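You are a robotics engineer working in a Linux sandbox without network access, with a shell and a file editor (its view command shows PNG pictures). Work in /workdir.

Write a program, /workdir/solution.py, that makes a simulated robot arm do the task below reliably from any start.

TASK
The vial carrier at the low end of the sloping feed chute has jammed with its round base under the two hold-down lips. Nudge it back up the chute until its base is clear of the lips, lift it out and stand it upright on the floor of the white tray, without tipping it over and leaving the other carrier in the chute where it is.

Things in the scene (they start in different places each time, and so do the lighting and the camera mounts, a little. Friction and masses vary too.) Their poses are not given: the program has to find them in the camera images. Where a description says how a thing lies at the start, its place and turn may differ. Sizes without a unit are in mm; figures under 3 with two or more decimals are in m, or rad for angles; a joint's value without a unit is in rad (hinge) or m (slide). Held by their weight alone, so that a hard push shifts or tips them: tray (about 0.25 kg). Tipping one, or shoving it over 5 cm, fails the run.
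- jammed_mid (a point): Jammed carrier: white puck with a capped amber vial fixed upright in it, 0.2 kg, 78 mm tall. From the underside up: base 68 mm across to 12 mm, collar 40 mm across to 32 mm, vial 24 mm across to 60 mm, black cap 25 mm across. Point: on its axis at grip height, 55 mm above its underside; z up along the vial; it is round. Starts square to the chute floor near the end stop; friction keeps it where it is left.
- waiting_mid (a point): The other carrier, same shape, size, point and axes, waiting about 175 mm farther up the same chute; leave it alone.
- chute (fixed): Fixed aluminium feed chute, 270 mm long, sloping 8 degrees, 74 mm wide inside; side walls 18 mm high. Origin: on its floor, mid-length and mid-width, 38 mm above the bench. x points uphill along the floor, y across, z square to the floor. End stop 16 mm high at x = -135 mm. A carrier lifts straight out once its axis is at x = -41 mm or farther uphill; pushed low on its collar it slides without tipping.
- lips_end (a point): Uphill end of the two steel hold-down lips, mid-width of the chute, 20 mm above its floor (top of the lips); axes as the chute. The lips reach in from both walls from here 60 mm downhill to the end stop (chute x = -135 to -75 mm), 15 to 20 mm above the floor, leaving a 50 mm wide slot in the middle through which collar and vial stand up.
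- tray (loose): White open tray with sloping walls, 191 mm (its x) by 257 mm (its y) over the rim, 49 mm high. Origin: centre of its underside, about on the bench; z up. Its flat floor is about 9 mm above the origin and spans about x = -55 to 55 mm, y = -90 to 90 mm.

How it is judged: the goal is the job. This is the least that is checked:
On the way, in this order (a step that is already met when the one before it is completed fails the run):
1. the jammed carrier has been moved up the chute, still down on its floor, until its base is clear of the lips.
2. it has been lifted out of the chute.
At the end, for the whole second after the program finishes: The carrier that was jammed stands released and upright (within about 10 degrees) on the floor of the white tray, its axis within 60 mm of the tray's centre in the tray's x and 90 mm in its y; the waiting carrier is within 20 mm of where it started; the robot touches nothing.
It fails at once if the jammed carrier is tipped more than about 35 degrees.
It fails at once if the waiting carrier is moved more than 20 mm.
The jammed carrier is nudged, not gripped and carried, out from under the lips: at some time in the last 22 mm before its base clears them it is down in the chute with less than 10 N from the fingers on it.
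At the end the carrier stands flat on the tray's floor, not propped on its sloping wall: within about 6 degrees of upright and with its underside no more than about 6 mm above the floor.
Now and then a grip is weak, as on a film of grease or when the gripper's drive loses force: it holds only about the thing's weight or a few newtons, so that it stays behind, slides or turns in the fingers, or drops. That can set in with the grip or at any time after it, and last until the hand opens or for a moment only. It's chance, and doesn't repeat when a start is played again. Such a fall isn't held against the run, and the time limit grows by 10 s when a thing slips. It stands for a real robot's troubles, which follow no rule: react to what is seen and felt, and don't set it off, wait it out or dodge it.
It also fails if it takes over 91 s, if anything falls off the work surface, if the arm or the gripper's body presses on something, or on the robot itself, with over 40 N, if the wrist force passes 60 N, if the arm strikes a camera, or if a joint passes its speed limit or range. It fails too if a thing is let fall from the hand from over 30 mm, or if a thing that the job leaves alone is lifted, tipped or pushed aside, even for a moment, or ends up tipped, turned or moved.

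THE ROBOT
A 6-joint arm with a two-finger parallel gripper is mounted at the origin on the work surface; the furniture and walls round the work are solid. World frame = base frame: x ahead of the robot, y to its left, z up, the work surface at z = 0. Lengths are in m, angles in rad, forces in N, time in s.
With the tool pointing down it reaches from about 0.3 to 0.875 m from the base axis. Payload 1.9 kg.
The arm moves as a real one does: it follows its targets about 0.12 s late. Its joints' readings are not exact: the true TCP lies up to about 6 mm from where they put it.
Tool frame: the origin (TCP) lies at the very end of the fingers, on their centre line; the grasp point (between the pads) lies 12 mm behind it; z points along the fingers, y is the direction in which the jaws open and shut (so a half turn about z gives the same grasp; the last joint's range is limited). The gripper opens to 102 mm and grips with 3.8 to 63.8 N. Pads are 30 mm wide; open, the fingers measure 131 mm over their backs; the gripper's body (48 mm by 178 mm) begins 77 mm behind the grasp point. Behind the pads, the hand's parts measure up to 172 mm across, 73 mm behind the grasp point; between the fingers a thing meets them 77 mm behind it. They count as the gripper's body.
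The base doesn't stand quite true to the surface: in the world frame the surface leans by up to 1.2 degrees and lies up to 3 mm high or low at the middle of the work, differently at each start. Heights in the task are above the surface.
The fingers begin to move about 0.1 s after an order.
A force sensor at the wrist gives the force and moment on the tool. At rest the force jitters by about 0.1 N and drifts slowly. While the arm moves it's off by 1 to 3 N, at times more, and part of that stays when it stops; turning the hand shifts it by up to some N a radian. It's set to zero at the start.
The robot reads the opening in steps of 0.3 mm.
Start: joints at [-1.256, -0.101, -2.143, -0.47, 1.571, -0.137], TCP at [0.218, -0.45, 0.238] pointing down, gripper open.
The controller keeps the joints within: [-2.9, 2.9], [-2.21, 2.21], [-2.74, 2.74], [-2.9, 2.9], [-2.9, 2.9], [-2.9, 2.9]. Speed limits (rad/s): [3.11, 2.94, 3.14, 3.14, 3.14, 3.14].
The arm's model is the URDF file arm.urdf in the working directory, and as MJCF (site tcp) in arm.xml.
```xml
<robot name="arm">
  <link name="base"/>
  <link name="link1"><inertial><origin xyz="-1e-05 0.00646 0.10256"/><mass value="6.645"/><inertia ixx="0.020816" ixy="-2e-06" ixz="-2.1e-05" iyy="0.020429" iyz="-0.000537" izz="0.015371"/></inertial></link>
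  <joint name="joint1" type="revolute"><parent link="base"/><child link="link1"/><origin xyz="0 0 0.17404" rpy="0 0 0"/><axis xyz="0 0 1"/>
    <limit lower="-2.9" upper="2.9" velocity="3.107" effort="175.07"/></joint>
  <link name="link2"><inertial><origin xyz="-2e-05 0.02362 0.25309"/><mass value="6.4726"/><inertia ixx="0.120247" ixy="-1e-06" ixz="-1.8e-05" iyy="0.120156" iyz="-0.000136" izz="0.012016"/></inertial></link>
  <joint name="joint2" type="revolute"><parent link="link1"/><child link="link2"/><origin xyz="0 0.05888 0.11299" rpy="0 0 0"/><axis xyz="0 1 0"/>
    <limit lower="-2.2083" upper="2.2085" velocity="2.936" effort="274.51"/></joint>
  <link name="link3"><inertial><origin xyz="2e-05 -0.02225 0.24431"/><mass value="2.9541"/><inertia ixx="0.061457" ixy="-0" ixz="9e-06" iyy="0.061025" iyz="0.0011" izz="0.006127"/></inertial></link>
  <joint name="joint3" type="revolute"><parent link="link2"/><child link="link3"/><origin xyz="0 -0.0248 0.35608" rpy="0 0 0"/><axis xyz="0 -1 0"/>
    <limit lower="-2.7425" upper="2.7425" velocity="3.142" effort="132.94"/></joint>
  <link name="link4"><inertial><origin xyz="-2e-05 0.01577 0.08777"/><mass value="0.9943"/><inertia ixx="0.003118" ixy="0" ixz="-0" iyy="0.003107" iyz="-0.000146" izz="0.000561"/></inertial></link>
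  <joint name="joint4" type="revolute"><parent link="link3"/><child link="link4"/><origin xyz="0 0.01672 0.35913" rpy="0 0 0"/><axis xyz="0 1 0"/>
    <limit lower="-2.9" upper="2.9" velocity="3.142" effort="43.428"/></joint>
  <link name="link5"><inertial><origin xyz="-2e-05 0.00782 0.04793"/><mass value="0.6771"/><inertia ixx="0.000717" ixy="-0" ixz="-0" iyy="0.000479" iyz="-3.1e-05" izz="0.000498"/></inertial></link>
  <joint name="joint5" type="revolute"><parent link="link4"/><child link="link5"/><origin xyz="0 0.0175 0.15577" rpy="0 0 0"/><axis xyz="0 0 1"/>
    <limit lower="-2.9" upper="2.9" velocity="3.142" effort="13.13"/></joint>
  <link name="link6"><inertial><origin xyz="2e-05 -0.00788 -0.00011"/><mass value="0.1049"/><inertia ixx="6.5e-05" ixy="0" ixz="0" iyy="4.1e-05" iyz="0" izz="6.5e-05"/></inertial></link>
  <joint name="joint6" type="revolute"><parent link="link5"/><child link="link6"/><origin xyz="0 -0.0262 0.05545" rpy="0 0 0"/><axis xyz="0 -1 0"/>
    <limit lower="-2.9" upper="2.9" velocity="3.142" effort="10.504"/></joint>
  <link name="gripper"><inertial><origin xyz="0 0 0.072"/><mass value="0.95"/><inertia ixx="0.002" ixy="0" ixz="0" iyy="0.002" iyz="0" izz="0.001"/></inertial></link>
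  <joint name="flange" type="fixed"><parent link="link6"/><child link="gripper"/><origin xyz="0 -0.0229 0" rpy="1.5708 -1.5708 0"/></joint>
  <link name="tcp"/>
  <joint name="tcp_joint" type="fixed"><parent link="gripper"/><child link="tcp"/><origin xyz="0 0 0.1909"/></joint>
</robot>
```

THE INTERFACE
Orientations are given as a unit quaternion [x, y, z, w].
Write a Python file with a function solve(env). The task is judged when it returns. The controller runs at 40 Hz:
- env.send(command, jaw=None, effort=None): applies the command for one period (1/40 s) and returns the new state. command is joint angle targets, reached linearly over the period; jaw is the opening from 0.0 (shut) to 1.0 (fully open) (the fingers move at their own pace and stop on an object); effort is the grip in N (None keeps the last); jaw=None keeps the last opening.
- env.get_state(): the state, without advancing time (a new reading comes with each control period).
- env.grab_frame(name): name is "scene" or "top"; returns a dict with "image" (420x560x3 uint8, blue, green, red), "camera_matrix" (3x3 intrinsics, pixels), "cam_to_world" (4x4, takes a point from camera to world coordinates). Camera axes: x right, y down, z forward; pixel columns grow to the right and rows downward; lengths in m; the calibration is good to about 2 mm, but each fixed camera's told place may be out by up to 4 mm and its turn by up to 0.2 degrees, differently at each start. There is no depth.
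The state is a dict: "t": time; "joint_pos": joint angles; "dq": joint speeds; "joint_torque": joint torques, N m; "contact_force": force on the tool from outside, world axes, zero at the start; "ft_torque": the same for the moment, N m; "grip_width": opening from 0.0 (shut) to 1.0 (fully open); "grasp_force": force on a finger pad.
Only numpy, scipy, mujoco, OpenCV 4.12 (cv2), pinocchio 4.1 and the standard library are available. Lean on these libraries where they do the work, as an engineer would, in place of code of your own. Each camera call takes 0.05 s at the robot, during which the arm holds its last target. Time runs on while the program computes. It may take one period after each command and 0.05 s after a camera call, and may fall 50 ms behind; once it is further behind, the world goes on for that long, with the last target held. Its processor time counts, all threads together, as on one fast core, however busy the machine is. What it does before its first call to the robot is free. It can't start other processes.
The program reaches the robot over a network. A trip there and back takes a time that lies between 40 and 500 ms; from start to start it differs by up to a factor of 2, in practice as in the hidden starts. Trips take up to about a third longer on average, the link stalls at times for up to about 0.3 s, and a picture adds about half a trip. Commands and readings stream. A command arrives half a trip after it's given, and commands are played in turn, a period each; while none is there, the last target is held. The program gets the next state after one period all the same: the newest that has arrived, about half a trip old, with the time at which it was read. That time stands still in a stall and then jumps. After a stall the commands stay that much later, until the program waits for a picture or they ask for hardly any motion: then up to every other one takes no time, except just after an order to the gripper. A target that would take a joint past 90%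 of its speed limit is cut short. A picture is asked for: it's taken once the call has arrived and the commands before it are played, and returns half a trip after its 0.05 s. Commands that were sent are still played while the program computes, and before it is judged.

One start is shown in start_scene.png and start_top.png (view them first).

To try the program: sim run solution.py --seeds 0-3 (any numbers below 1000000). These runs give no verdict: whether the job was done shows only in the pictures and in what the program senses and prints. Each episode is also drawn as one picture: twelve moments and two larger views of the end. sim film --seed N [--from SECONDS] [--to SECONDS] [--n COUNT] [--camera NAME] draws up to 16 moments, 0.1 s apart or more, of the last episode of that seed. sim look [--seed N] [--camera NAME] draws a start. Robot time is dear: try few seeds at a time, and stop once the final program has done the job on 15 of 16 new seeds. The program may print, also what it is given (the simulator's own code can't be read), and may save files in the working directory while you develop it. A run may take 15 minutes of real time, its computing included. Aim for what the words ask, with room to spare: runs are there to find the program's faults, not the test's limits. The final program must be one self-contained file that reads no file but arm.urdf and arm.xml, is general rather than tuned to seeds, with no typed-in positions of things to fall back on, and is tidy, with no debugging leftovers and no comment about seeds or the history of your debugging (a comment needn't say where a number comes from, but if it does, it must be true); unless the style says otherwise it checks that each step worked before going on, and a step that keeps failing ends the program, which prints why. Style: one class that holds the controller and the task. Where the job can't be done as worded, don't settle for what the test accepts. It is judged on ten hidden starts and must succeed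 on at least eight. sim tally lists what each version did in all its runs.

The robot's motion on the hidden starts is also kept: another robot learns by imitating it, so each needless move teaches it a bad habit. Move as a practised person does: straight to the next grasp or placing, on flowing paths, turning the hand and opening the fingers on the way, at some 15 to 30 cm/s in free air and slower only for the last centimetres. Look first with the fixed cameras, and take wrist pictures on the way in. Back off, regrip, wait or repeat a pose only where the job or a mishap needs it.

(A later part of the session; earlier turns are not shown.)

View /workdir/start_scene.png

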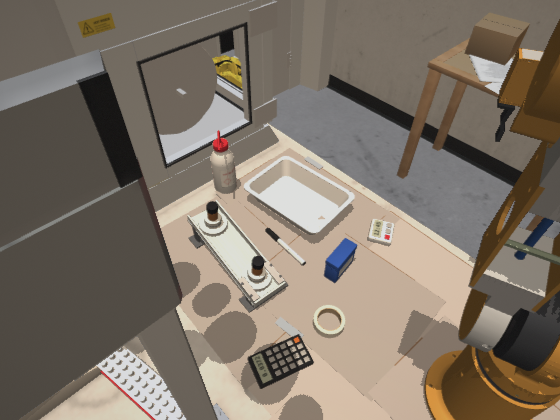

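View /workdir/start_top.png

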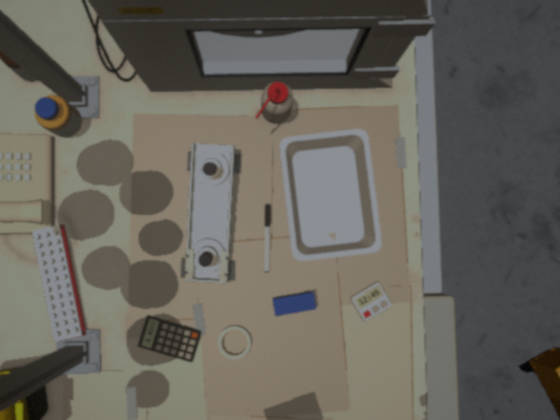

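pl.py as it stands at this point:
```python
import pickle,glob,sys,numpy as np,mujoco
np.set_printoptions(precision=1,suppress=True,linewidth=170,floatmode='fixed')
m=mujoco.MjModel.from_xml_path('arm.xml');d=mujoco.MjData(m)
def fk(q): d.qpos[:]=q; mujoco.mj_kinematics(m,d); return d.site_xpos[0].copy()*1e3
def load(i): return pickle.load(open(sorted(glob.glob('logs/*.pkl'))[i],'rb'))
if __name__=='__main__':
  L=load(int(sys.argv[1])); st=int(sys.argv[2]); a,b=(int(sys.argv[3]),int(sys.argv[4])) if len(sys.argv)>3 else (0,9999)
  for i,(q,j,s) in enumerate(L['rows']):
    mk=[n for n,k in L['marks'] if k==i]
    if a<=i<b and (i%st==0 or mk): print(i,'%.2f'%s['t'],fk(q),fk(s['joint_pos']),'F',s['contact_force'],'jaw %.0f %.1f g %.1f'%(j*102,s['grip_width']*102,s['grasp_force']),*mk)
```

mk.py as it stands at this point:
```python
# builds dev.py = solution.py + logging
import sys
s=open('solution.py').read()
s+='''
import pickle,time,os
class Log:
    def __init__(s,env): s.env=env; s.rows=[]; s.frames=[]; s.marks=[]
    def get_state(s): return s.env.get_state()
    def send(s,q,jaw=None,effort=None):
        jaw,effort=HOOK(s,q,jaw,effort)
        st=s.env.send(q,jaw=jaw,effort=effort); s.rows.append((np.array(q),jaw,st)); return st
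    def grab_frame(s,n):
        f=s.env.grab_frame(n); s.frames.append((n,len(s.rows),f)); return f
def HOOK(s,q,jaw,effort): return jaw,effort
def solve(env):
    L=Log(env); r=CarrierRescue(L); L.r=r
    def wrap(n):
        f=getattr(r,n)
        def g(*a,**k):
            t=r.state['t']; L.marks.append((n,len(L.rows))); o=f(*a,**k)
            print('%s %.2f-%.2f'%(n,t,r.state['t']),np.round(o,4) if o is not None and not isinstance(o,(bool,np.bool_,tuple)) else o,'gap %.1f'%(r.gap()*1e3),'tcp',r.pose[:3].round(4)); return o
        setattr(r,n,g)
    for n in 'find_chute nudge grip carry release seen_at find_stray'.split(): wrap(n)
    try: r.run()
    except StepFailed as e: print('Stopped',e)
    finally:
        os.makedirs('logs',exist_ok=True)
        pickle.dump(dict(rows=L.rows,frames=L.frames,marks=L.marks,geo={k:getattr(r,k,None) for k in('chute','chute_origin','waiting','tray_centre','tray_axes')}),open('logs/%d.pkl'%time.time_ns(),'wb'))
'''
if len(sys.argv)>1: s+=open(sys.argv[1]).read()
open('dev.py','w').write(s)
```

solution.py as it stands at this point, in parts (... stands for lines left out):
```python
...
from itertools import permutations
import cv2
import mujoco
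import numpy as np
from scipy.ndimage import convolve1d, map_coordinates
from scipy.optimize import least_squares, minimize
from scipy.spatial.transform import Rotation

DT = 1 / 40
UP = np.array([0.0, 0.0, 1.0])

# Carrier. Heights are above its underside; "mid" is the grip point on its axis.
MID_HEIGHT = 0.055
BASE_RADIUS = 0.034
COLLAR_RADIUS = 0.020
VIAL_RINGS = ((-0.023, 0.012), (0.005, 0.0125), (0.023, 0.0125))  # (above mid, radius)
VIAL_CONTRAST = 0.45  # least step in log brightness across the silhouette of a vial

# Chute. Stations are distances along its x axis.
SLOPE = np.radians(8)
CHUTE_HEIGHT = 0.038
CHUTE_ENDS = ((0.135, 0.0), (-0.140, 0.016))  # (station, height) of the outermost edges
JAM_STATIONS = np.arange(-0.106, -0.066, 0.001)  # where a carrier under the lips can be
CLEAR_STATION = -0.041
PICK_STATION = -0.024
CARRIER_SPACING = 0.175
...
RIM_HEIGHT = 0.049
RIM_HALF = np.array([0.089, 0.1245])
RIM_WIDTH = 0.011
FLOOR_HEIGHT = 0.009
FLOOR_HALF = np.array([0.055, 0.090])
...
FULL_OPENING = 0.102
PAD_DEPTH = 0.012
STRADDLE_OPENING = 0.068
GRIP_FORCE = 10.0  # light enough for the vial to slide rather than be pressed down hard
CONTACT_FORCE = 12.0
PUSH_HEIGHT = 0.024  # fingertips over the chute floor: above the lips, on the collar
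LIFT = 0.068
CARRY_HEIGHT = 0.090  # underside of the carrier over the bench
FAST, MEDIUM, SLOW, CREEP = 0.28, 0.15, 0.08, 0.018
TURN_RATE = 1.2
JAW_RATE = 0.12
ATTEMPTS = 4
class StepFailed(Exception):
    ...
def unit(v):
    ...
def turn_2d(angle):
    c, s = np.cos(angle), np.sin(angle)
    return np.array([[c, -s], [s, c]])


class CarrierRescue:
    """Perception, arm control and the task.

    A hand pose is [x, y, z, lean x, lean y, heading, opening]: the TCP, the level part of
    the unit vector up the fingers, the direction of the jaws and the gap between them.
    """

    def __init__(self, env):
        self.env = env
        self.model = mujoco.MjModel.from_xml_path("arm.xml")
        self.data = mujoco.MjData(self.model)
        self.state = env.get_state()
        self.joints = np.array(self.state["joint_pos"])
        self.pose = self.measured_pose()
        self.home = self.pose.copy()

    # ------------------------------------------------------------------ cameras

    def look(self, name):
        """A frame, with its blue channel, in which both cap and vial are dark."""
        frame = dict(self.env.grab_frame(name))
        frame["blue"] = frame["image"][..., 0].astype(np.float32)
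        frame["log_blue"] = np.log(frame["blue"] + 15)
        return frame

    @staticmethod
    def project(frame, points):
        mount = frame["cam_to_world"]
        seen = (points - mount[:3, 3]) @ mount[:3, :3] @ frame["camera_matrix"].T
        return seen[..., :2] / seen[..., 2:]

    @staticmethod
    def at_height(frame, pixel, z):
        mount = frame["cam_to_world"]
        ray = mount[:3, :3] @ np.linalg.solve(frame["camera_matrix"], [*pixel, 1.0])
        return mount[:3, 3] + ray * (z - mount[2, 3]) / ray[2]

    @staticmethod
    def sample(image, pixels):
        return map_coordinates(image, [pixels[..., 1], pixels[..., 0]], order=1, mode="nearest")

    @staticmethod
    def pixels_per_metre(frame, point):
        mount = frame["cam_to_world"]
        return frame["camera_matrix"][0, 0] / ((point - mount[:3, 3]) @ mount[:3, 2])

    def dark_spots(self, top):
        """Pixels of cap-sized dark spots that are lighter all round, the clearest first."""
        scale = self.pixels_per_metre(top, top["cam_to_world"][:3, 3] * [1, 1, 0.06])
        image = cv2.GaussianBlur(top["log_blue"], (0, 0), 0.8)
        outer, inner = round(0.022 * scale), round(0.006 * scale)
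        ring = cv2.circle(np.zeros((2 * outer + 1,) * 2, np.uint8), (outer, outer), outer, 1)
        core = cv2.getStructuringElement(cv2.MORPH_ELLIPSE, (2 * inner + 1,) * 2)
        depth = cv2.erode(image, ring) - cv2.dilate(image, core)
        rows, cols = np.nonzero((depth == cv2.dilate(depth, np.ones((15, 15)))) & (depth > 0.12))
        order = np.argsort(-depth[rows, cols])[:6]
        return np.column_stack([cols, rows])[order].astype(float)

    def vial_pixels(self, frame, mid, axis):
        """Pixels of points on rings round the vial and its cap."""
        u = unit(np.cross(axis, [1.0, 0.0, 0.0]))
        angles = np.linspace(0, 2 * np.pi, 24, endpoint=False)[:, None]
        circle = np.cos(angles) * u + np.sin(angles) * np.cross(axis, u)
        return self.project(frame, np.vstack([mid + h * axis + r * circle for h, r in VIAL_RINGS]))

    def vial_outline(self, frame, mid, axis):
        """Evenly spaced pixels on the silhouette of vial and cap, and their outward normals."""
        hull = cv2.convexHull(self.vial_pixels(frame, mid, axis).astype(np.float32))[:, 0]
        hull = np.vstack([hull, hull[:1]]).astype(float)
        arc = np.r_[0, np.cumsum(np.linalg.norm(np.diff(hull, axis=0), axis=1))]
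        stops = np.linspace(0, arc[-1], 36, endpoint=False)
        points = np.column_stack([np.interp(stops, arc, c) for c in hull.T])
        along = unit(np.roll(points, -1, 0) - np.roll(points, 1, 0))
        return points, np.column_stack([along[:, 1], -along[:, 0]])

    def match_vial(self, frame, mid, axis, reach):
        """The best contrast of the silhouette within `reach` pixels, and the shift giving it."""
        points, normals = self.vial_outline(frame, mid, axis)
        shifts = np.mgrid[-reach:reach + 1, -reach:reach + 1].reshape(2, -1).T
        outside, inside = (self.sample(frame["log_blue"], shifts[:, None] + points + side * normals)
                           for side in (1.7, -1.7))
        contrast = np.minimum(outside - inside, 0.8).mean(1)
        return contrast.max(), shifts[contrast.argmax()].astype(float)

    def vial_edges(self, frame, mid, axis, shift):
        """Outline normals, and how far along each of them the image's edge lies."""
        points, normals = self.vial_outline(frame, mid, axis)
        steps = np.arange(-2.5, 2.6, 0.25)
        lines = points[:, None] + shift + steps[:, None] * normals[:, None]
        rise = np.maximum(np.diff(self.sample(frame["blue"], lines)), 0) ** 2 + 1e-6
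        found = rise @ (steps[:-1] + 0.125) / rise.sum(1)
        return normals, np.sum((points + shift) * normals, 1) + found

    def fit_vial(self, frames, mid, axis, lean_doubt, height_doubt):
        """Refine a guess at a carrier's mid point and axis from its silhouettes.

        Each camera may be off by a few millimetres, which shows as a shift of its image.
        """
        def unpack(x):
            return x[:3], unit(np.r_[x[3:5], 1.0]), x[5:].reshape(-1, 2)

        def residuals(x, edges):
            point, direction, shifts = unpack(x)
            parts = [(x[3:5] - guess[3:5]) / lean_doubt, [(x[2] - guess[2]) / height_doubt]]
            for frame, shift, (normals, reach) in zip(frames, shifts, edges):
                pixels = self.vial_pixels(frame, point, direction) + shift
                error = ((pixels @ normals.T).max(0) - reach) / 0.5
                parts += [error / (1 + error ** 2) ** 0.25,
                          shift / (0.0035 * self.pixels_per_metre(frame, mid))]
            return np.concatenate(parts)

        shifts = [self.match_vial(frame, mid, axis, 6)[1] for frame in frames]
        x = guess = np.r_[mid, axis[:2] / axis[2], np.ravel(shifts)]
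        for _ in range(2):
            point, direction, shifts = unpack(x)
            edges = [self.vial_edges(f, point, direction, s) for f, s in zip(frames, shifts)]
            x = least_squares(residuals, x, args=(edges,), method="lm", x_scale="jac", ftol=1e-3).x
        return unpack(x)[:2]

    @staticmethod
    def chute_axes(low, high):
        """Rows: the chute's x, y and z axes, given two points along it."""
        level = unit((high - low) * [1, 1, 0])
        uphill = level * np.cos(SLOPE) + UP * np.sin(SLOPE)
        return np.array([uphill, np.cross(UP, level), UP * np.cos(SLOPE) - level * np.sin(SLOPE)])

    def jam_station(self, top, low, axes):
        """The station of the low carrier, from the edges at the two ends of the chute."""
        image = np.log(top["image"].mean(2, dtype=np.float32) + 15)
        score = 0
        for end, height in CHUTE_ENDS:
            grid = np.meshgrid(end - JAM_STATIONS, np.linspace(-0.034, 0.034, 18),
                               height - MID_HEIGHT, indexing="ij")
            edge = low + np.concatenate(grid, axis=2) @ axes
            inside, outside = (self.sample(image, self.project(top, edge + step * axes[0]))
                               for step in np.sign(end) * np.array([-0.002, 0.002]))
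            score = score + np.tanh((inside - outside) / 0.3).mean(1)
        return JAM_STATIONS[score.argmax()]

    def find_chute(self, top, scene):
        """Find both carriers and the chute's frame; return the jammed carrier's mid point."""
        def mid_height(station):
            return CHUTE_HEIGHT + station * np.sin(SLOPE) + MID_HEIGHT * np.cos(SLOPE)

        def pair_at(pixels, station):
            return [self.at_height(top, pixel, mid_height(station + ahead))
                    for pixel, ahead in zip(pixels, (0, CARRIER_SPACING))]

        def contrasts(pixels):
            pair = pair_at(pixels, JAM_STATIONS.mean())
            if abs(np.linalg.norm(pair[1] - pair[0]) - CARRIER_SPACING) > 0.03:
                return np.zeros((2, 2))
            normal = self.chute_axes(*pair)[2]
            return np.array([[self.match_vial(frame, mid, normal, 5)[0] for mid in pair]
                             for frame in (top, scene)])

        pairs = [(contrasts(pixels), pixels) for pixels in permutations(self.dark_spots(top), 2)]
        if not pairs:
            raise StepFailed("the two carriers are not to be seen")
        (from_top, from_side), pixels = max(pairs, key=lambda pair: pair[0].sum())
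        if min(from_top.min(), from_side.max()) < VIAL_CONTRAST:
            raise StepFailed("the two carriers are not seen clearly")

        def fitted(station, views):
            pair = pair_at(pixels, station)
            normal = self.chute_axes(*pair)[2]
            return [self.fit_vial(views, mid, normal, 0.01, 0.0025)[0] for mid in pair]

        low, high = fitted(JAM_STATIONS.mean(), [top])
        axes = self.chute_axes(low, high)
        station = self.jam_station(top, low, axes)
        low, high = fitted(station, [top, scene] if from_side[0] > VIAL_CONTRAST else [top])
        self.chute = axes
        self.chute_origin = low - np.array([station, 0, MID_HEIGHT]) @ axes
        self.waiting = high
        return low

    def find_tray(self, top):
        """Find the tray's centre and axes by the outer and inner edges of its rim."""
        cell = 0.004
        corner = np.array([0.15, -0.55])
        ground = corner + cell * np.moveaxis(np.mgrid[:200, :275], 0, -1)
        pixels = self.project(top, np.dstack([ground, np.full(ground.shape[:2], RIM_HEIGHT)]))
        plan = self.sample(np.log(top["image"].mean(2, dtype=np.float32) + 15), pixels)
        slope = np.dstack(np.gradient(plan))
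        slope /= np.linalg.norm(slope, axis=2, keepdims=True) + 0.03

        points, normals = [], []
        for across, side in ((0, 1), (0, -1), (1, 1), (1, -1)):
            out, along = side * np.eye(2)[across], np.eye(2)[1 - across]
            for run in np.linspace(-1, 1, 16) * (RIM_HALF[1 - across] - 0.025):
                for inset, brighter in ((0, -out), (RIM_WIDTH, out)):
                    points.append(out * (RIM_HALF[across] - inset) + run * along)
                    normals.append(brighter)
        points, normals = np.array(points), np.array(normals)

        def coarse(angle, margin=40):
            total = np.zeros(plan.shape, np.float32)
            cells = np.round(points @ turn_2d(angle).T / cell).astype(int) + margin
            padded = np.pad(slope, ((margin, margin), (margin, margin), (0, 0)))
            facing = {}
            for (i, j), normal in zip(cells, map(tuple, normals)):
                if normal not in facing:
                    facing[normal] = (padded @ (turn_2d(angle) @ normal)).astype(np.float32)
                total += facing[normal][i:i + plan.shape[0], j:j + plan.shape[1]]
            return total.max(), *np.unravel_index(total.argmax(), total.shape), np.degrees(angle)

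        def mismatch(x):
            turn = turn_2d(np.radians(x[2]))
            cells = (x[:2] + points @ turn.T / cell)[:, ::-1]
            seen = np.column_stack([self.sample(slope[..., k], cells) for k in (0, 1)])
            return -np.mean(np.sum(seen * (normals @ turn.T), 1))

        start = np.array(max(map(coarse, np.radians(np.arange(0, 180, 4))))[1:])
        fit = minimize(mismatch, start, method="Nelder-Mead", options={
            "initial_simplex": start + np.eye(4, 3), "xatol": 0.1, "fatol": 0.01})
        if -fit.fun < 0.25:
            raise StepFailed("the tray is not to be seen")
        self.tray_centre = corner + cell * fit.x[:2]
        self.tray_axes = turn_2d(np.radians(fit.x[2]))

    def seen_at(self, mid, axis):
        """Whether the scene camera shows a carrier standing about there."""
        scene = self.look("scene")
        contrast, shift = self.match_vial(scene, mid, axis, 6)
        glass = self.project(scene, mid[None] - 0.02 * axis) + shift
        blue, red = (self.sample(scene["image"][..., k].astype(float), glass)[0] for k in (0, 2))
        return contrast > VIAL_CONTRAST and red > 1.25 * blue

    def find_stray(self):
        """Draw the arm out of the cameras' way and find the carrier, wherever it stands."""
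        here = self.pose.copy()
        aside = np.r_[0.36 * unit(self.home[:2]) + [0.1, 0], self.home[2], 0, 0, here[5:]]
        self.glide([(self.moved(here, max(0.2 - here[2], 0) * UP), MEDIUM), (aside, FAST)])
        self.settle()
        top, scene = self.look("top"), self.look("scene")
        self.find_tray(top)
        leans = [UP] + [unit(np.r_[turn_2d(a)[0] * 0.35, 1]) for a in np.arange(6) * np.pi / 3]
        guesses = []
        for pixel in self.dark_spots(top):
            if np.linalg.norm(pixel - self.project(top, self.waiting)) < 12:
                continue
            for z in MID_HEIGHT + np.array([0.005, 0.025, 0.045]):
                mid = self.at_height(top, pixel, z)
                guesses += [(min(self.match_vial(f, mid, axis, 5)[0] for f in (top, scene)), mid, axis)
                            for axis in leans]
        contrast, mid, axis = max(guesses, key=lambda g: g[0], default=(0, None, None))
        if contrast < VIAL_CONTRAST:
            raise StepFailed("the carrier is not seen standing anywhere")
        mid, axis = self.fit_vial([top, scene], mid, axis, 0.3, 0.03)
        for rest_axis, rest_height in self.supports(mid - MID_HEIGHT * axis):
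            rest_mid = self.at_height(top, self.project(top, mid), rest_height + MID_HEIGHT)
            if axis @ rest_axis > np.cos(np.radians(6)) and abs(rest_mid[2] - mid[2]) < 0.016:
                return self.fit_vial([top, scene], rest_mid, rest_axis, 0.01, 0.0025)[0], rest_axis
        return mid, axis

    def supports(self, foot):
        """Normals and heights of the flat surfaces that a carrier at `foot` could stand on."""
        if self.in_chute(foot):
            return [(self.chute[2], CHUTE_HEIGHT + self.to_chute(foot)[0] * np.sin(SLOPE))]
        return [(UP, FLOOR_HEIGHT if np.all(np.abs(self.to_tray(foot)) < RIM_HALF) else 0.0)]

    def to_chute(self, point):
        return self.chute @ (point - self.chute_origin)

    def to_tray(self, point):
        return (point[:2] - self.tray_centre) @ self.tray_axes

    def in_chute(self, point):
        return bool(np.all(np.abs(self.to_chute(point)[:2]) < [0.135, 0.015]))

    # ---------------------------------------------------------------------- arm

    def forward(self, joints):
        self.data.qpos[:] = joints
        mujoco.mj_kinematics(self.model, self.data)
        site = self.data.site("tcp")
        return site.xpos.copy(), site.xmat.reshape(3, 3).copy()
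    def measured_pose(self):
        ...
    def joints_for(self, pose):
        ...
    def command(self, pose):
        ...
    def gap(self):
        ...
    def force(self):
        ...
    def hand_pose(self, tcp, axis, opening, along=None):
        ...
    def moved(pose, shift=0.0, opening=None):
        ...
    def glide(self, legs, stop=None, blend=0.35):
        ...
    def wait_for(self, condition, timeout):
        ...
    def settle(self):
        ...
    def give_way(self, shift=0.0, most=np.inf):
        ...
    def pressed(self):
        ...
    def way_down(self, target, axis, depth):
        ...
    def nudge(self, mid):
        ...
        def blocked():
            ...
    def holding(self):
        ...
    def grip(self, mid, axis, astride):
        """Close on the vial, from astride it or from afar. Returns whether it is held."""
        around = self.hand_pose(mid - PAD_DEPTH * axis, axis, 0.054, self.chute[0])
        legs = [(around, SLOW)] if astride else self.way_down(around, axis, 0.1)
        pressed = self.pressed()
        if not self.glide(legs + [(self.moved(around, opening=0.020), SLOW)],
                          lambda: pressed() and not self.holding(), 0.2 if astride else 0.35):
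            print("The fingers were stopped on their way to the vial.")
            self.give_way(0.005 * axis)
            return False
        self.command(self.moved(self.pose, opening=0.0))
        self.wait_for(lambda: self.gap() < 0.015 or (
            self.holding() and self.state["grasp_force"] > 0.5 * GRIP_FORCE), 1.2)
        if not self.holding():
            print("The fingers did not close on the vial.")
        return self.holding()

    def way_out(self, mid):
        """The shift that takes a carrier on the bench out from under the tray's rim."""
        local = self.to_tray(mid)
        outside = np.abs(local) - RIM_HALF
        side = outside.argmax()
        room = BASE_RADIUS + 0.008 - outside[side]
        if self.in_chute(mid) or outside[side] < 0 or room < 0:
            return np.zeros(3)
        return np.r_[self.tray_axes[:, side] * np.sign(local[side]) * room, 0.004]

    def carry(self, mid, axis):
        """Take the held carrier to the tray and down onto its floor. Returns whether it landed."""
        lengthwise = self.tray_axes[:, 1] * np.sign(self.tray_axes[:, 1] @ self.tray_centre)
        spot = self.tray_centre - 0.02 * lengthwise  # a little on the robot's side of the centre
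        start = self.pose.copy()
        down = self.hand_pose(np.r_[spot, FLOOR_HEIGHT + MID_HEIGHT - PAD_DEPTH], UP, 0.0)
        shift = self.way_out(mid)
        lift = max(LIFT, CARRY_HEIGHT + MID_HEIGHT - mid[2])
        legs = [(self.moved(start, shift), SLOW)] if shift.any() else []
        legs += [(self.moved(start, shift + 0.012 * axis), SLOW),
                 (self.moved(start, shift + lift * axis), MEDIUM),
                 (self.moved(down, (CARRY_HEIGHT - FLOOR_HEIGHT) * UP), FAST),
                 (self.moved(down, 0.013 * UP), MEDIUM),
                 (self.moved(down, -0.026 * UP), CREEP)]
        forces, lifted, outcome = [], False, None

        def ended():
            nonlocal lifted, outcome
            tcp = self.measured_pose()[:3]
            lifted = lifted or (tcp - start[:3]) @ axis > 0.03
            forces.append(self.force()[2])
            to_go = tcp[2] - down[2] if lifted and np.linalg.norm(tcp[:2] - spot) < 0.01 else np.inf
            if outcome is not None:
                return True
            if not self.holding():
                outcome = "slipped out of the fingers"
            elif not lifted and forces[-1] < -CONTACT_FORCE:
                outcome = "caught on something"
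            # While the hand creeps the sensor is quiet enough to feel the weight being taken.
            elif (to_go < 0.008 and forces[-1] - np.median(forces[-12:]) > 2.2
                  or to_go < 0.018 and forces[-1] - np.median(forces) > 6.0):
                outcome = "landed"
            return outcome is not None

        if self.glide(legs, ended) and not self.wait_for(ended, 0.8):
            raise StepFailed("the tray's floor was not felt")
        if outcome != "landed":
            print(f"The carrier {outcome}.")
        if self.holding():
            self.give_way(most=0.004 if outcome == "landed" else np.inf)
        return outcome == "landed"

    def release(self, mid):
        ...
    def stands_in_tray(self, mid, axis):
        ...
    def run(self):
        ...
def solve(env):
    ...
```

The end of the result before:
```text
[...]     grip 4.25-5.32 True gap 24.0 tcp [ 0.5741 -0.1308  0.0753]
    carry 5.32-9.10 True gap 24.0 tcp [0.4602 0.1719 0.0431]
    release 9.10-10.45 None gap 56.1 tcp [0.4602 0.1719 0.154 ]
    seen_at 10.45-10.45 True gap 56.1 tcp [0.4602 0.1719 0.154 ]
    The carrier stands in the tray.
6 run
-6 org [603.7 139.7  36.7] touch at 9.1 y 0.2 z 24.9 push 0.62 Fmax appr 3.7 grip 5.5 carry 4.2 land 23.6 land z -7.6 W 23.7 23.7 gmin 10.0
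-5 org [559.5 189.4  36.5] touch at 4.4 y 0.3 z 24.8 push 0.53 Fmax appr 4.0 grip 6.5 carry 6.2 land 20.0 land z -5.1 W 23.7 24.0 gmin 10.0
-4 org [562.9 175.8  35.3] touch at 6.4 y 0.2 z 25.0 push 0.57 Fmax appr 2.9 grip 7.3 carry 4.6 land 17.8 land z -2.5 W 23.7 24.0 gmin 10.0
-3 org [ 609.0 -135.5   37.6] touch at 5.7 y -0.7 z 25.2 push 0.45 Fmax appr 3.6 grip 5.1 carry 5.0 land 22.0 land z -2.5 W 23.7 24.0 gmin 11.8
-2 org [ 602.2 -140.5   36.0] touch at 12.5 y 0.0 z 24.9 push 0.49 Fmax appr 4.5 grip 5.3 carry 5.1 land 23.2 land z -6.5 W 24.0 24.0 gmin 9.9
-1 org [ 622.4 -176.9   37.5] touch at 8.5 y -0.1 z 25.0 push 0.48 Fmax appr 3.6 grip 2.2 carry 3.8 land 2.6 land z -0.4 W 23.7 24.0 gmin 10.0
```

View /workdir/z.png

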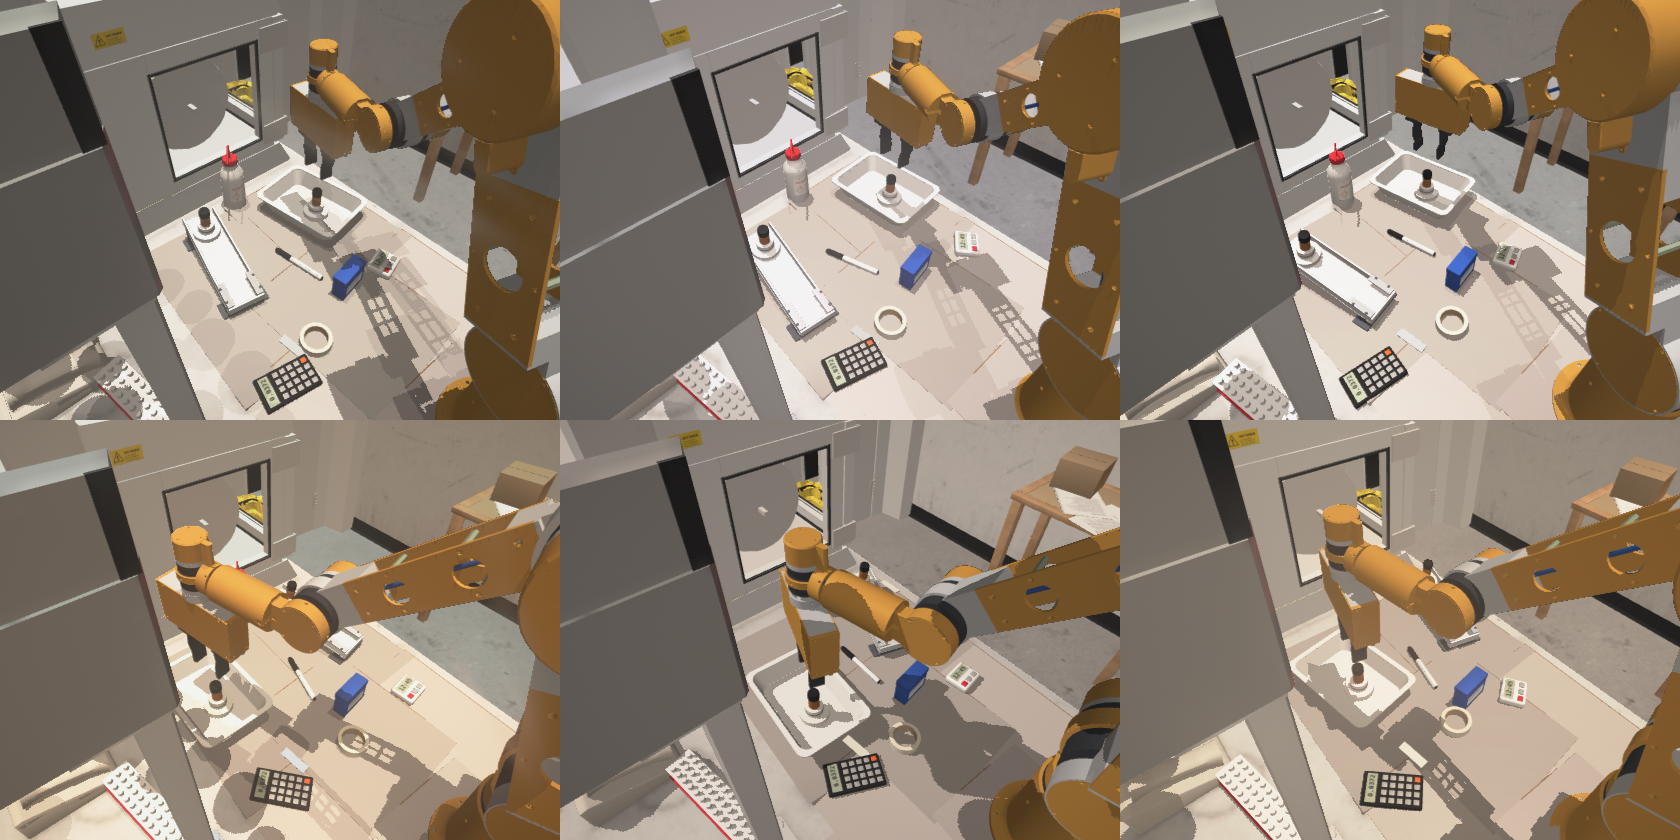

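```bash
cd /workdir; python3 pl.py -1 2 318 345 | cut -c1-130; cat > hookA.py <<'E'
def HOOK(s,q,jaw,effort):
    r=s.r; names=[n for n,k in s.marks]
    if names.count('carry')==1 and names[-1]=='carry':
        if not hasattr(s,'z0'): s.z0=r.pose[2]
        if r.pose[2]-s.z0<0.04 and not hasattr(s,'done'): return 0.27,effort
        s.done=1
    return jaw,effort
E
for f in 0.4 0.62 0.15; do cat > hook$f.py <<E
def HOOK(s,q,jaw,effort):
    r=s.r; names=[n for n,k in s.marks]
    if names.count('carry')==1 and names[-1]=='carry':
        if not hasattr(s,'p0'): s.p0=r.pose[:2].copy(); s.n=0
        if np.linalg.norm(r.pose[:2]-s.p0)>$f*np.linalg.norm(r.tray_centre-s.p0) and s.n<7:
            s.n+=1; return 0.29,effort
    return jaw,effort
E
done
python3 mk.py hookA.py; sim run dev.py --seeds 12-13 | grep -v find_chute; python3 mk.py hook0.4.py; sim run dev.py --seeds 14-15 | grep -v find_chute
```

```text
318 8.58 [544.1 146.6  48.9] [544.7 146.5  59.3] F [ 0.6  1.1 -1.6] jaw 0 23.7 g 10.9
320 8.64 [544.1 146.6  48.0] [544.6 146.5  57.9] F [ 0.3  1.4 -1.1] jaw 0 23.7 g 10.9
322 8.68 [544.1 146.6  47.1] [544.6 146.5  57.1] F [ 0.7  1.2 -1.6] jaw 0 23.7 g 10.9
324 8.74 [544.1 146.6  46.2] [544.4 146.5  55.6] F [ 0.4  1.2 -2.1] jaw 0 23.7 g 10.9
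326 8.79 [544.1 146.6  45.3] [544.3 146.4  54.5] F [ 0.6  1.0 -2.3] jaw 0 23.7 g 10.9
328 8.84 [544.1 146.6  44.4] [544.2 146.4  53.5] F [ 0.2  1.2 -2.1] jaw 0 23.7 g 10.9
330 8.88 [544.1 146.6  43.5] [544.3 146.5  53.0] F [0.8 1.4 0.7] jaw 0 23.7 g 10.4
332 8.94 [544.2 146.5  47.5] [544.6 146.5  52.1] F [0.2 1.3 1.7] jaw 0 23.7 g 10.0
333 8.97 [544.2 146.5  47.5] [544.6 146.5  51.6] F [0.3 1.3 1.5] jaw 56 23.7 g 10.0 release
334 8.97 [544.2 146.5  47.5] [544.6 146.5  51.5] F [0.5 1.3 1.6] jaw 56 23.7 g 10.0
336 9.02 [544.2 146.5  47.5] [544.5 146.5  50.7] F [0.6 1.4 1.8] jaw 56 23.7 g 10.0
338 9.09 [544.2 146.5  47.5] [544.5 146.5  49.3] F [1.0 1.0 1.9] jaw 56 23.7 g 10.0
340 9.13 [544.2 146.5  47.5] [544.5 146.5  48.5] F [1.2 1.3 1.5] jaw 56 23.7 g 10.0
342 9.18 [544.2 146.5  47.5] [544.5 146.5  47.7] F [1.2 1.1 1.4] jaw 56 23.7 g 10.0
344 9.24 [544.2 146.5  47.5] [544.5 146.5  46.5] F [1.6 0.9 1.6] jaw 56 23.7 g 10.0
seed 12: ran (15.51 s, 0.14 s of it while the program computed)
  peaks (forces smoothed over 0.04 s; joint_speed as a share of its limit): {'wrist_N': 21.89, 'joint_speed': 0.33}
  printed:
    nudge 0.00-4.88 [0.5574 0.1286 0.0868] gap 67.9 tcp [0.5752 0.1247 0.058 ]
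    grip 4.88-5.88 True gap 24.0 tcp [0.559  0.1283 0.0749]
    The carrier slipped out of the fingers.
    carry 5.88-6.76 False gap 11.3 tcp [0.552  0.081  0.1401]
    release 6.76-7.75 None gap 56.1 tcp [0.552  0.081  0.1768]
    seen_at 7.75-7.75 True gap 56.1 tcp [0.552  0.081  0.1768]
    grip 7.75-9.80 True gap 24.0 tcp [0.559  0.1283 0.0749]
    carry 9.80-12.80 True gap 23.7 tcp [ 0.5596 -0.0863  0.0506]
    release 12.80-13.96 None gap 56.1 tcp [ 0.5596 -0.0863  0.154 ]
    seen_at 13.96-13.96 True gap 56.1 tcp [ 0.5596 -0.0863  0.154 ]
    The carrier stands in the tray.
seed 13: ran (16.67 s, 0.16 s of it while the program computed)
  peaks (forces smoothed over 0.04 s; joint_speed as a share of its limit): {'wrist_N': 22.08, 'joint_speed': 0.35}
  printed:
    nudge 0.00-4.93 [0.4916 0.1438 0.0881] gap 67.9 tcp [0.5095 0.1407 0.0594]
    grip 4.93-5.91 True gap 23.7 tcp [0.4932 0.1435 0.0762]
    The carrier slipped out of the fingers.
    carry 5.91-6.72 False gap 17.3 tcp [0.4945 0.1112 0.1423]
    release 6.72-7.81 None gap 56.1 tcp [0.4945 0.1112 0.1781]
    seen_at 7.81-7.81 True gap 56.1 tcp [0.4945 0.1112 0.1781]
    grip 7.81-9.97 True gap 23.7 tcp [0.4932 0.1435 0.0762]
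    carry 9.97-13.51 True gap 24.0 tcp [ 0.5767 -0.1523  0.0468]
    release 13.51-14.89 None gap 56.1 tcp [ 0.5767 -0.1523  0.154 ]
    seen_at 14.89-14.89 True gap 56.1 tcp [ 0.5767 -0.1523  0.154 ]
    The carrier stands in the tray.
seed 12 drawn, picture: /workdir/pics/film_24_12.png
seed 13 drawn, picture: /workdir/pics/film_24_13.png
2 run
seed 14: ran (20.64 s, 0.27 s of it while the program computed)
  peaks (forces smoothed over 0.04 s; joint_speed as a share of its limit): {'wrist_N': 22.01, 'joint_speed': 0.24}
  printed:
    nudge 0.00-4.83 [0.5725 0.0726 0.0888] gap 67.9 tcp [0.59   0.0775 0.0601]
    grip 4.83-5.80 True gap 24.0 tcp [0.5741 0.0731 0.077 ]
    The carrier slipped out of the fingers.
    carry 5.80-7.38 False gap 17.3 tcp [ 0.6072 -0.1691  0.1327]
    release 7.38-8.40 None gap 56.1 tcp [ 0.6072 -0.1691  0.1788]
    seen_at 8.40-8.40 False gap 56.1 tcp [ 0.6072 -0.1691  0.1788]
    find_stray 8.40-10.87 (array([ 0.63588791, -0.04975931,  0.05514127]), array([0., 0., 1.])) gap 56.1 tcp [ 0.2572 -0.3239  0.2379]
    grip 10.87-14.89 True gap 24.0 tcp [ 0.6359 -0.0498  0.0431]
    carry 14.89-17.76 True gap 23.7 tcp [ 0.6105 -0.1863  0.0504]
    release 17.76-18.99 None gap 56.1 tcp [ 0.6105 -0.1863  0.154 ]
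    seen_at 18.99-18.99 True gap 56.1 tcp [ 0.6105 -0.1863  0.154 ]
    The carrier stands in the tray.
seed 15: ran (20.79 s, 0.27 s of it while the program computed)
  peaks (forces smoothed over 0.04 s; joint_speed as a share of its limit): {'wrist_N': 13.67, 'joint_speed': 0.35}
  printed:
    nudge 0.00-4.08 [ 0.5541 -0.157   0.0873] gap 67.9 tcp [ 0.5714 -0.1626  0.0586]
    grip 4.08-4.98 True gap 24.3 tcp [ 0.5557 -0.1575  0.0755]
    The carrier slipped out of the fingers.
    carry 4.98-6.44 False gap 15.3 tcp [0.5613 0.043  0.1267]
    release 6.44-7.47 None gap 56.1 tcp [0.5613 0.043  0.1773]
    seen_at 7.47-7.47 False gap 56.1 tcp [0.5613 0.043  0.1773]
    find_stray 7.47-10.53 (array([ 0.5283126 , -0.05509305,  0.05358128]), array([0., 0., 1.])) gap 56.1 tcp [ 0.2572 -0.3239  0.2381]
    The fingers were stopped on their way to the vial.
    grip 10.53-13.69 False gap 53.8 tcp [ 0.528  -0.0543  0.0542]
    release 13.69-14.52 None gap 56.1 tcp [ 0.528  -0.0543  0.1436]
    seen_at 14.52-14.52 True gap 56.1 tcp [ 0.528  -0.0543  0.1436]
    The fingers were stopped on their way to the vial.
    grip 14.52-16.02 False gap 52.0 tcp [ 0.5291 -0.0552  0.0511]
    release 16.02-16.87 None gap 56.1 tcp [ 0.5291 -0.0552  0.1436]
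    seen_at 16.87-16.87 True gap 56.1 tcp [ 0.5291 -0.0552  0.1436]
    The fingers were stopped on their way to the vial.
    grip 16.87-18.38 False gap 52.0 tcp [ 0.5289 -0.0558  0.051 ]
    release 18.38-19.23 None gap 56.1 tcp [ 0.5289 -0.0558  0.1436]
    seen_at 19.23-19.23 True gap 56.1 tcp [ 0.5289 -0.0558  0.1436]
    Stopped the carrier is not in the tray after 4 attempts
seed 14 drawn, picture: /workdir/pics/film_26_14.png
seed 15 drawn, picture: /workdir/pics/film_26_15.png
2 run
```

View /workdir/pics/film_26_15.png

```bash
cd /workdir; python3 - <<'E'
from pl import *
import cv2
for i in(-1,-2):
  L=load(i)
  if len(L['frames'])>6:
    print(i,L['marks'],L['geo'])
    from solution import CarrierRescue as C
    o=[]
    for k in(3,4):
        f=L['frames'][k][2]; c=C.project(f,np.array([.528,-.055,.05])).astype(int)
        o.append(cv2.resize(f['image'][c[1]-60:c[1]+60,c[0]-60:c[0]+60],None,fx=6,fy=6,interpolation=cv2.INTER_CUBIC))
    cv2.imwrite('z.png',np.hstack(o))
    k=[k for n,k in L['marks'] if n=='release'][1]
    for r in L['rows'][k-24:k+6:2]: print(fk(r[0]),fk(r[2]['joint_pos']),r[2]['contact_force'],r[2]['ft_torque']*100)
E
```

View /workdir/z.png

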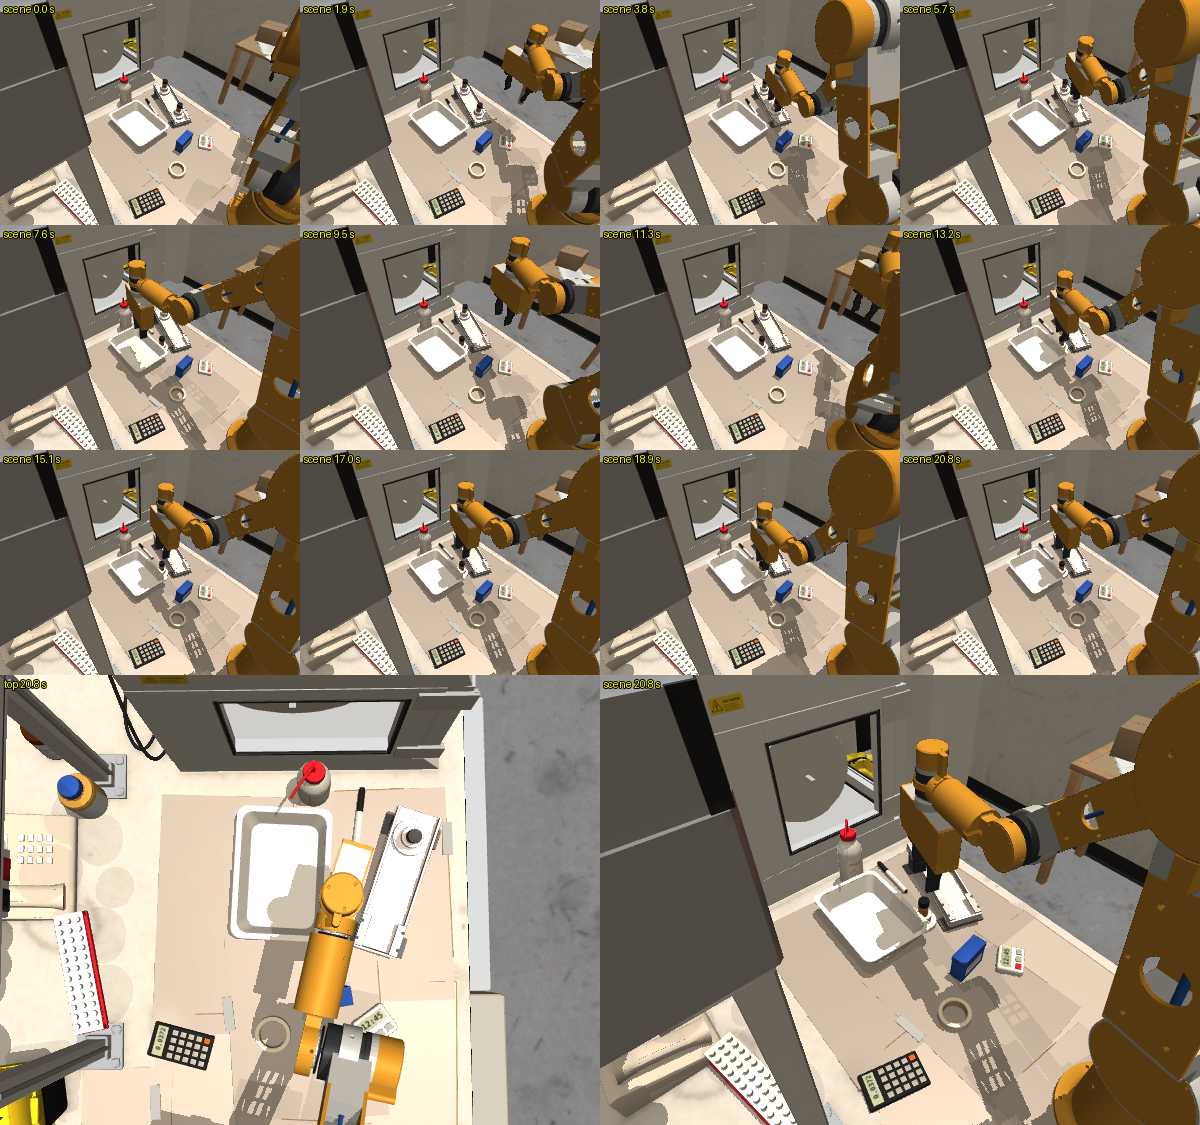

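```text
-1 [('find_chute', 0), ('nudge', 0), ('grip', 143), ('carry', 180), ('release', 238), ('seen_at', 279), ('find_stray', 279), ('grip', 384), ('release', 488), ('seen_at', 521), ('grip', 521), ('release', 573), ('seen_at', 607), ('grip', 607), ('release', 659), ('seen_at', 693)] {'chute': array([[ 0.9, -0.3,  0.1],
       [ 0.3,  1.0, -0.0],
       [-0.1,  0.0,  1.0]]), 'chute_origin': array([ 0.6, -0.2,  0.0]), 'waiting': array([ 0.7, -0.2,  0.1]), 'tray_centre': array([0.6, 0.1]), 'tray_axes': array([[ 0.0, -1.0],
       [ 1.0,  0.0]])}
[528.3 -55.1  75.0] [529.1 -54.4 110.5] [ 0.7 -1.7  0.2] [1.5 1.8 2.8]
[528.3 -55.1  67.7] [529.1 -54.4 101.9] [ 1.6 -1.7  1.2] [3.4 3.5 4.2]
[528.3 -55.1  61.1] [529.1 -54.4  95.7] [ 1.6 -1.4  0.9] [4.8 3.0 3.0]
[528.3 -55.1  55.8] [529.2 -54.4  86.9] [ 1.5 -1.6  0.6] [3.5 3.1 3.9]
[528.3 -55.1  52.0] [529.1 -54.4  79.4] [ 1.6 -1.9  0.6] [3.9 1.3 3.5]
[528.3 -55.1  49.4] [529.1 -54.4  71.9] [ 0.9 -1.5  0.2] [2.9 0.8 2.3]
[528.3 -55.1  47.3] [528.9 -54.3  67.1] [ 0.9 -1.3 -0.7] [2.7 1.7 3.1]
[528.3 -55.1  45.4] [528.4 -54.2  59.3] [ 0.9 -1.5 -0.4] [4.1 3.5 2.0]
[528.3 -55.1  43.7] [528.0 -54.1  54.1] [ 0.9 -0.9 -1.5] [1.6 4.8 2.9]
[528.3 -55.1  42.5] [527.9 -54.1  50.4] [ 0.8 -1.7 -1.1] [4.0 2.7 1.1]
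[528.2 -54.9  45.1] [528.6 -54.7  48.7] [-0.9 -3.8  9.3] [-22.8  74.4  13.0]
[528.1 -54.5  51.2] [529.4 -55.2  47.5] [-0.7 -3.6  9.6] [-28.7  70.8  14.6]
[528.0 -54.3  54.2] [529.7 -55.3  46.8] [-1.4 -5.0 12.4] [-31.6  91.6  15.5]
[528.0 -54.3  54.3] [529.9 -55.6  45.6] [-0.7 -4.7 11.1] [-34.8  77.7  14.2]
[528.0 -54.3  54.9] [529.2 -55.3  45.5] [ 1.7 -2.1  4.0] [9.4 8.4 0.9]
```

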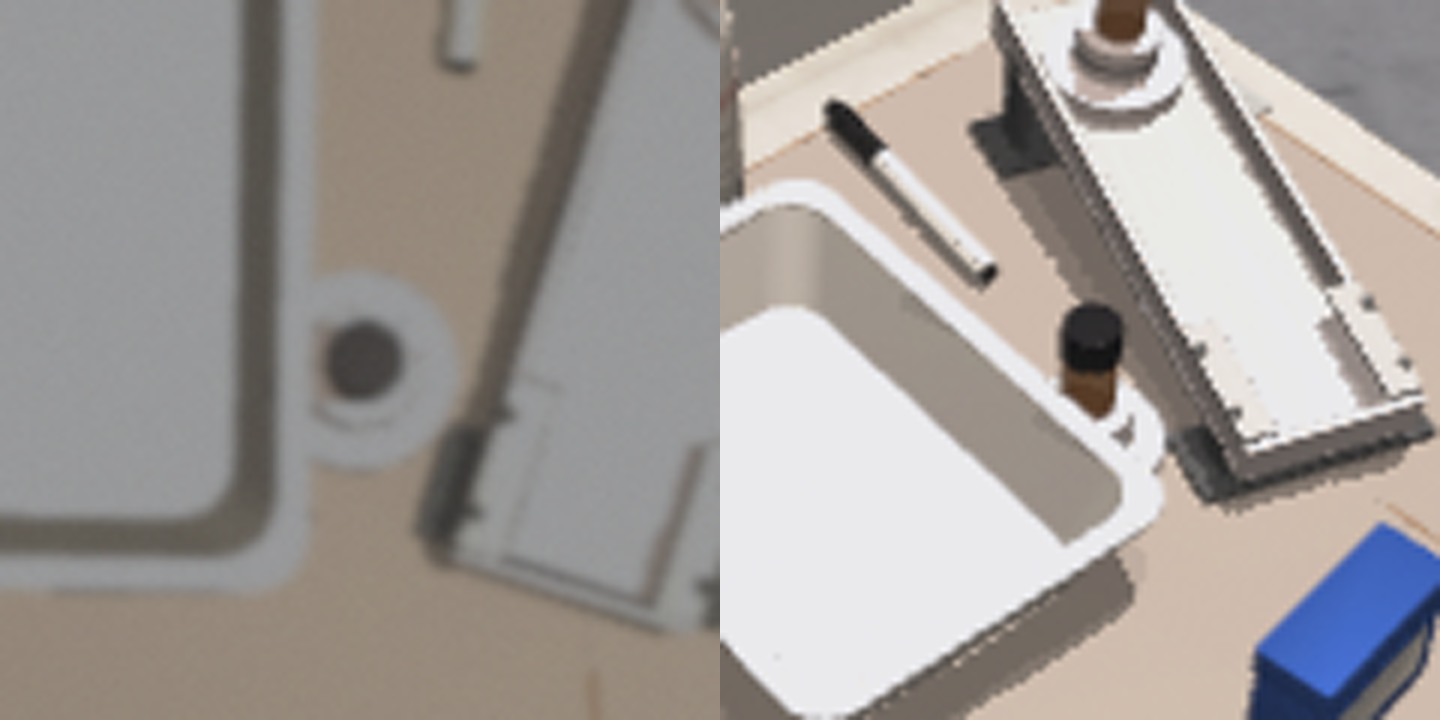

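```bash
cd /workdir; python3 - <<'E'
s=open('solution.py').read()
def rep(a,b):
    global s
    assert s.count(a)==1,a
    s=s.replace(a,b)
rep("MID_HEIGHT = 0.055\n","MID_HEIGHT = 0.055\nCAP_HEIGHT = 0.070\n")
rep("        self.home = self.pose.copy()\n","        self.home = self.pose.copy()\n        self.grip_height = MID_HEIGHT\n")
rep("""        around = self.hand_pose(mid - PAD_DEPTH * axis, axis, 0.054, self.chute[0])
""","""        along = self.chute[0]
        overhang, outward = self.under_rim(mid)
        if overhang > 0:
            along, self.grip_height = np.cross(UP, outward), CAP_HEIGHT
        tcp = mid + (self.grip_height - MID_HEIGHT - PAD_DEPTH) * axis
        around = self.hand_pose(tcp, axis, 0.054, along)
""")
rep("""            self.give_way(0.005 * axis)
            return False
""","""            self.give_way(0.005 * axis)
            self.grip_height = CAP_HEIGHT
            return False
""")
a=s.index("    def way_out"); b=s.index("    def carry")
s=s[:a]+s[b:]
rep("""    # ---------------------------------------------------------------------- arm
""",'''    def under_rim(self, mid):
        """How far a carrier beside the tray must move to rise past the rim, and which way."""
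        local = self.to_tray(mid)
        outside = np.abs(local) - RIM_HALF
        side = outside.argmax()
        beside = outside[side] > 0 and not self.in_chute(mid)
        return (BASE_RADIUS + 0.003 - outside[side] if beside else 0.0,
                np.r_[self.tray_axes[:, side] * np.sign(local[side]), 0.0])

    # ---------------------------------------------------------------------- arm
''')
rep("FLOOR_HEIGHT + MID_HEIGHT - PAD_DEPTH], UP, 0.0)","FLOOR_HEIGHT + self.grip_height - PAD_DEPTH], UP, 0.0)")
rep("""        shift = self.way_out(mid)
        lift = max(LIFT, CARRY_HEIGHT + MID_HEIGHT - mid[2])
        legs = [(self.moved(start, shift), SLOW)] if shift.any() else []
        legs += [(self.moved(start, shift + 0.012 * axis), SLOW),
                 (self.moved(start, shift + lift * axis), MEDIUM),
                 (self.moved(down, (CARRY_HEIGHT - FLOOR_HEIGHT) * UP), FAST),
                 (self.moved(down, 0.013 * UP), MEDIUM),
                 (self.moved(down, -0.026 * UP), CREEP)]
""","""        overhang, outward = self.under_rim(mid)
        shift = max(overhang, 0.0) * outward
        lift = max(LIFT, CARRY_HEIGHT + MID_HEIGHT - mid[2])
        legs = [(self.moved(start, shift + 0.02 * axis), SLOW),
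                (self.moved(start, shift + lift * axis), MEDIUM),
                (self.moved(down, (CARRY_HEIGHT - FLOOR_HEIGHT) * UP), FAST),
                (self.moved(down, 0.011 * UP), MEDIUM),
                (self.moved(down, -0.026 * UP), CREEP)]
""")
open('solution.py','w').write(s)
E
python3 mk.py hook0.4.py; sim run dev.py --seeds 15-15 | grep -v find_chute;python3 mk.py hook0.62.py; sim run dev.py --seeds 16-17 | grep -v find_chute; python3 mk.py hook0.15.py; sim run dev.py --seeds 18-19 | grep -v find_chute
```

```text
seed 15: ran (14.89 s, 0.12 s of it while the program computed)
  peaks (forces smoothed over 0.04 s; joint_speed as a share of its limit): {'wrist_N': 21.72, 'joint_speed': 0.35}
  printed:
    nudge 0.00-4.07 [ 0.5541 -0.157   0.0873] gap 67.9 tcp [ 0.5714 -0.1626  0.0586]
    grip 4.07-4.98 True gap 24.3 tcp [ 0.5557 -0.1575  0.0755]
    The carrier slipped out of the fingers.
    carry 4.98-5.77 False gap 10.7 tcp [ 0.5479 -0.1425  0.1402]
    release 5.77-6.57 None gap 56.1 tcp [ 0.5479 -0.1425  0.1773]
    seen_at 6.57-6.57 True gap 56.1 tcp [ 0.5479 -0.1425  0.1773]
    grip 6.57-8.76 True gap 24.3 tcp [ 0.5557 -0.1575  0.0755]
    carry 8.76-11.75 True gap 24.3 tcp [0.5618 0.0468 0.0487]
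    release 11.75-13.16 None gap 56.1 tcp [0.5618 0.0468 0.154 ]
    seen_at 13.16-13.16 True gap 56.1 tcp [0.5618 0.0468 0.154 ]
    The carrier stands in the tray.
seed 15 drawn, picture: /workdir/pics/film_27_15.png
1 run
seed 16: ran (13.63 s, 0.29 s of it while the program computed)
  peaks (forces smoothed over 0.04 s; joint_speed as a share of its limit): {'wrist_N': 5.44, 'joint_speed': 0.31}
  printed:
    nudge 0.00-4.96 [0.5534 0.1104 0.0883] gap 67.9 tcp [0.5715 0.1085 0.0595]
    grip 4.96-5.93 True gap 23.7 tcp [0.5551 0.1102 0.0764]
    The carrier slipped out of the fingers.
    carry 5.93-7.88 False gap 15.3 tcp [ 0.5978 -0.1906  0.1165]
    release 7.88-9.11 None gap 56.1 tcp [ 0.5978 -0.1906  0.1783]
    seen_at 9.11-9.11 False gap 56.1 tcp [ 0.5978 -0.1906  0.1783]
    Stopped the carrier is not seen standing anywhere
seed 17: ran (13.5 s, 0.26 s of it while the program computed)
  peaks (forces smoothed over 0.04 s; joint_speed as a share of its limit): {'wrist_N': 4.49, 'joint_speed': 0.31}
  printed:
    nudge 0.00-4.17 [ 0.5464 -0.1643  0.0883] gap 67.9 tcp [ 0.5645 -0.1659  0.0595]
    grip 4.17-5.10 True gap 24.0 tcp [ 0.548  -0.1644  0.0764]
    The carrier slipped out of the fingers.
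    carry 5.10-7.22 False gap 15.3 tcp [0.615  0.183  0.1162]
    release 7.22-8.42 None gap 56.1 tcp [0.615  0.183  0.1783]
    seen_at 8.42-8.42 False gap 56.1 tcp [0.615  0.183  0.1783]
    Stopped the carrier is not seen standing anywhere
seed 16 drawn, picture: /workdir/pics/film_29_16.png
seed 17 drawn, picture: /workdir/pics/film_29_17.png
2 run
seed 18: ran (1.75 s)
  peaks (forces smoothed over 0.04 s; joint_speed as a share of its limit): {'wrist_N': 0.03, 'joint_speed': 0.0}
  printed:
    Stopped the two carriers are not seen clearly
seed 19: ran (13.11 s, 0.25 s of it while the program computed)
  peaks (forces smoothed over 0.04 s; joint_speed as a share of its limit): {'wrist_N': 5.01, 'joint_speed': 0.37}
  printed:
    nudge 0.00-5.02 [0.4808 0.1251 0.0874] gap 67.9 tcp [0.4982 0.1196 0.0587]
    grip 5.02-6.08 True gap 24.0 tcp [0.4824 0.1246 0.0756]
    The carrier slipped out of the fingers.
    carry 6.08-7.62 False gap 13.3 tcp [ 0.5504 -0.0768  0.1356]
    release 7.62-8.71 None gap 56.1 tcp [ 0.5504 -0.0768  0.1774]
    seen_at 8.71-8.71 False gap 56.1 tcp [ 0.5504 -0.0768  0.1774]
    Stopped the carrier is not seen standing anywhere
seed 19 drawn, picture: /workdir/pics/film_31_19.png
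2 run
```

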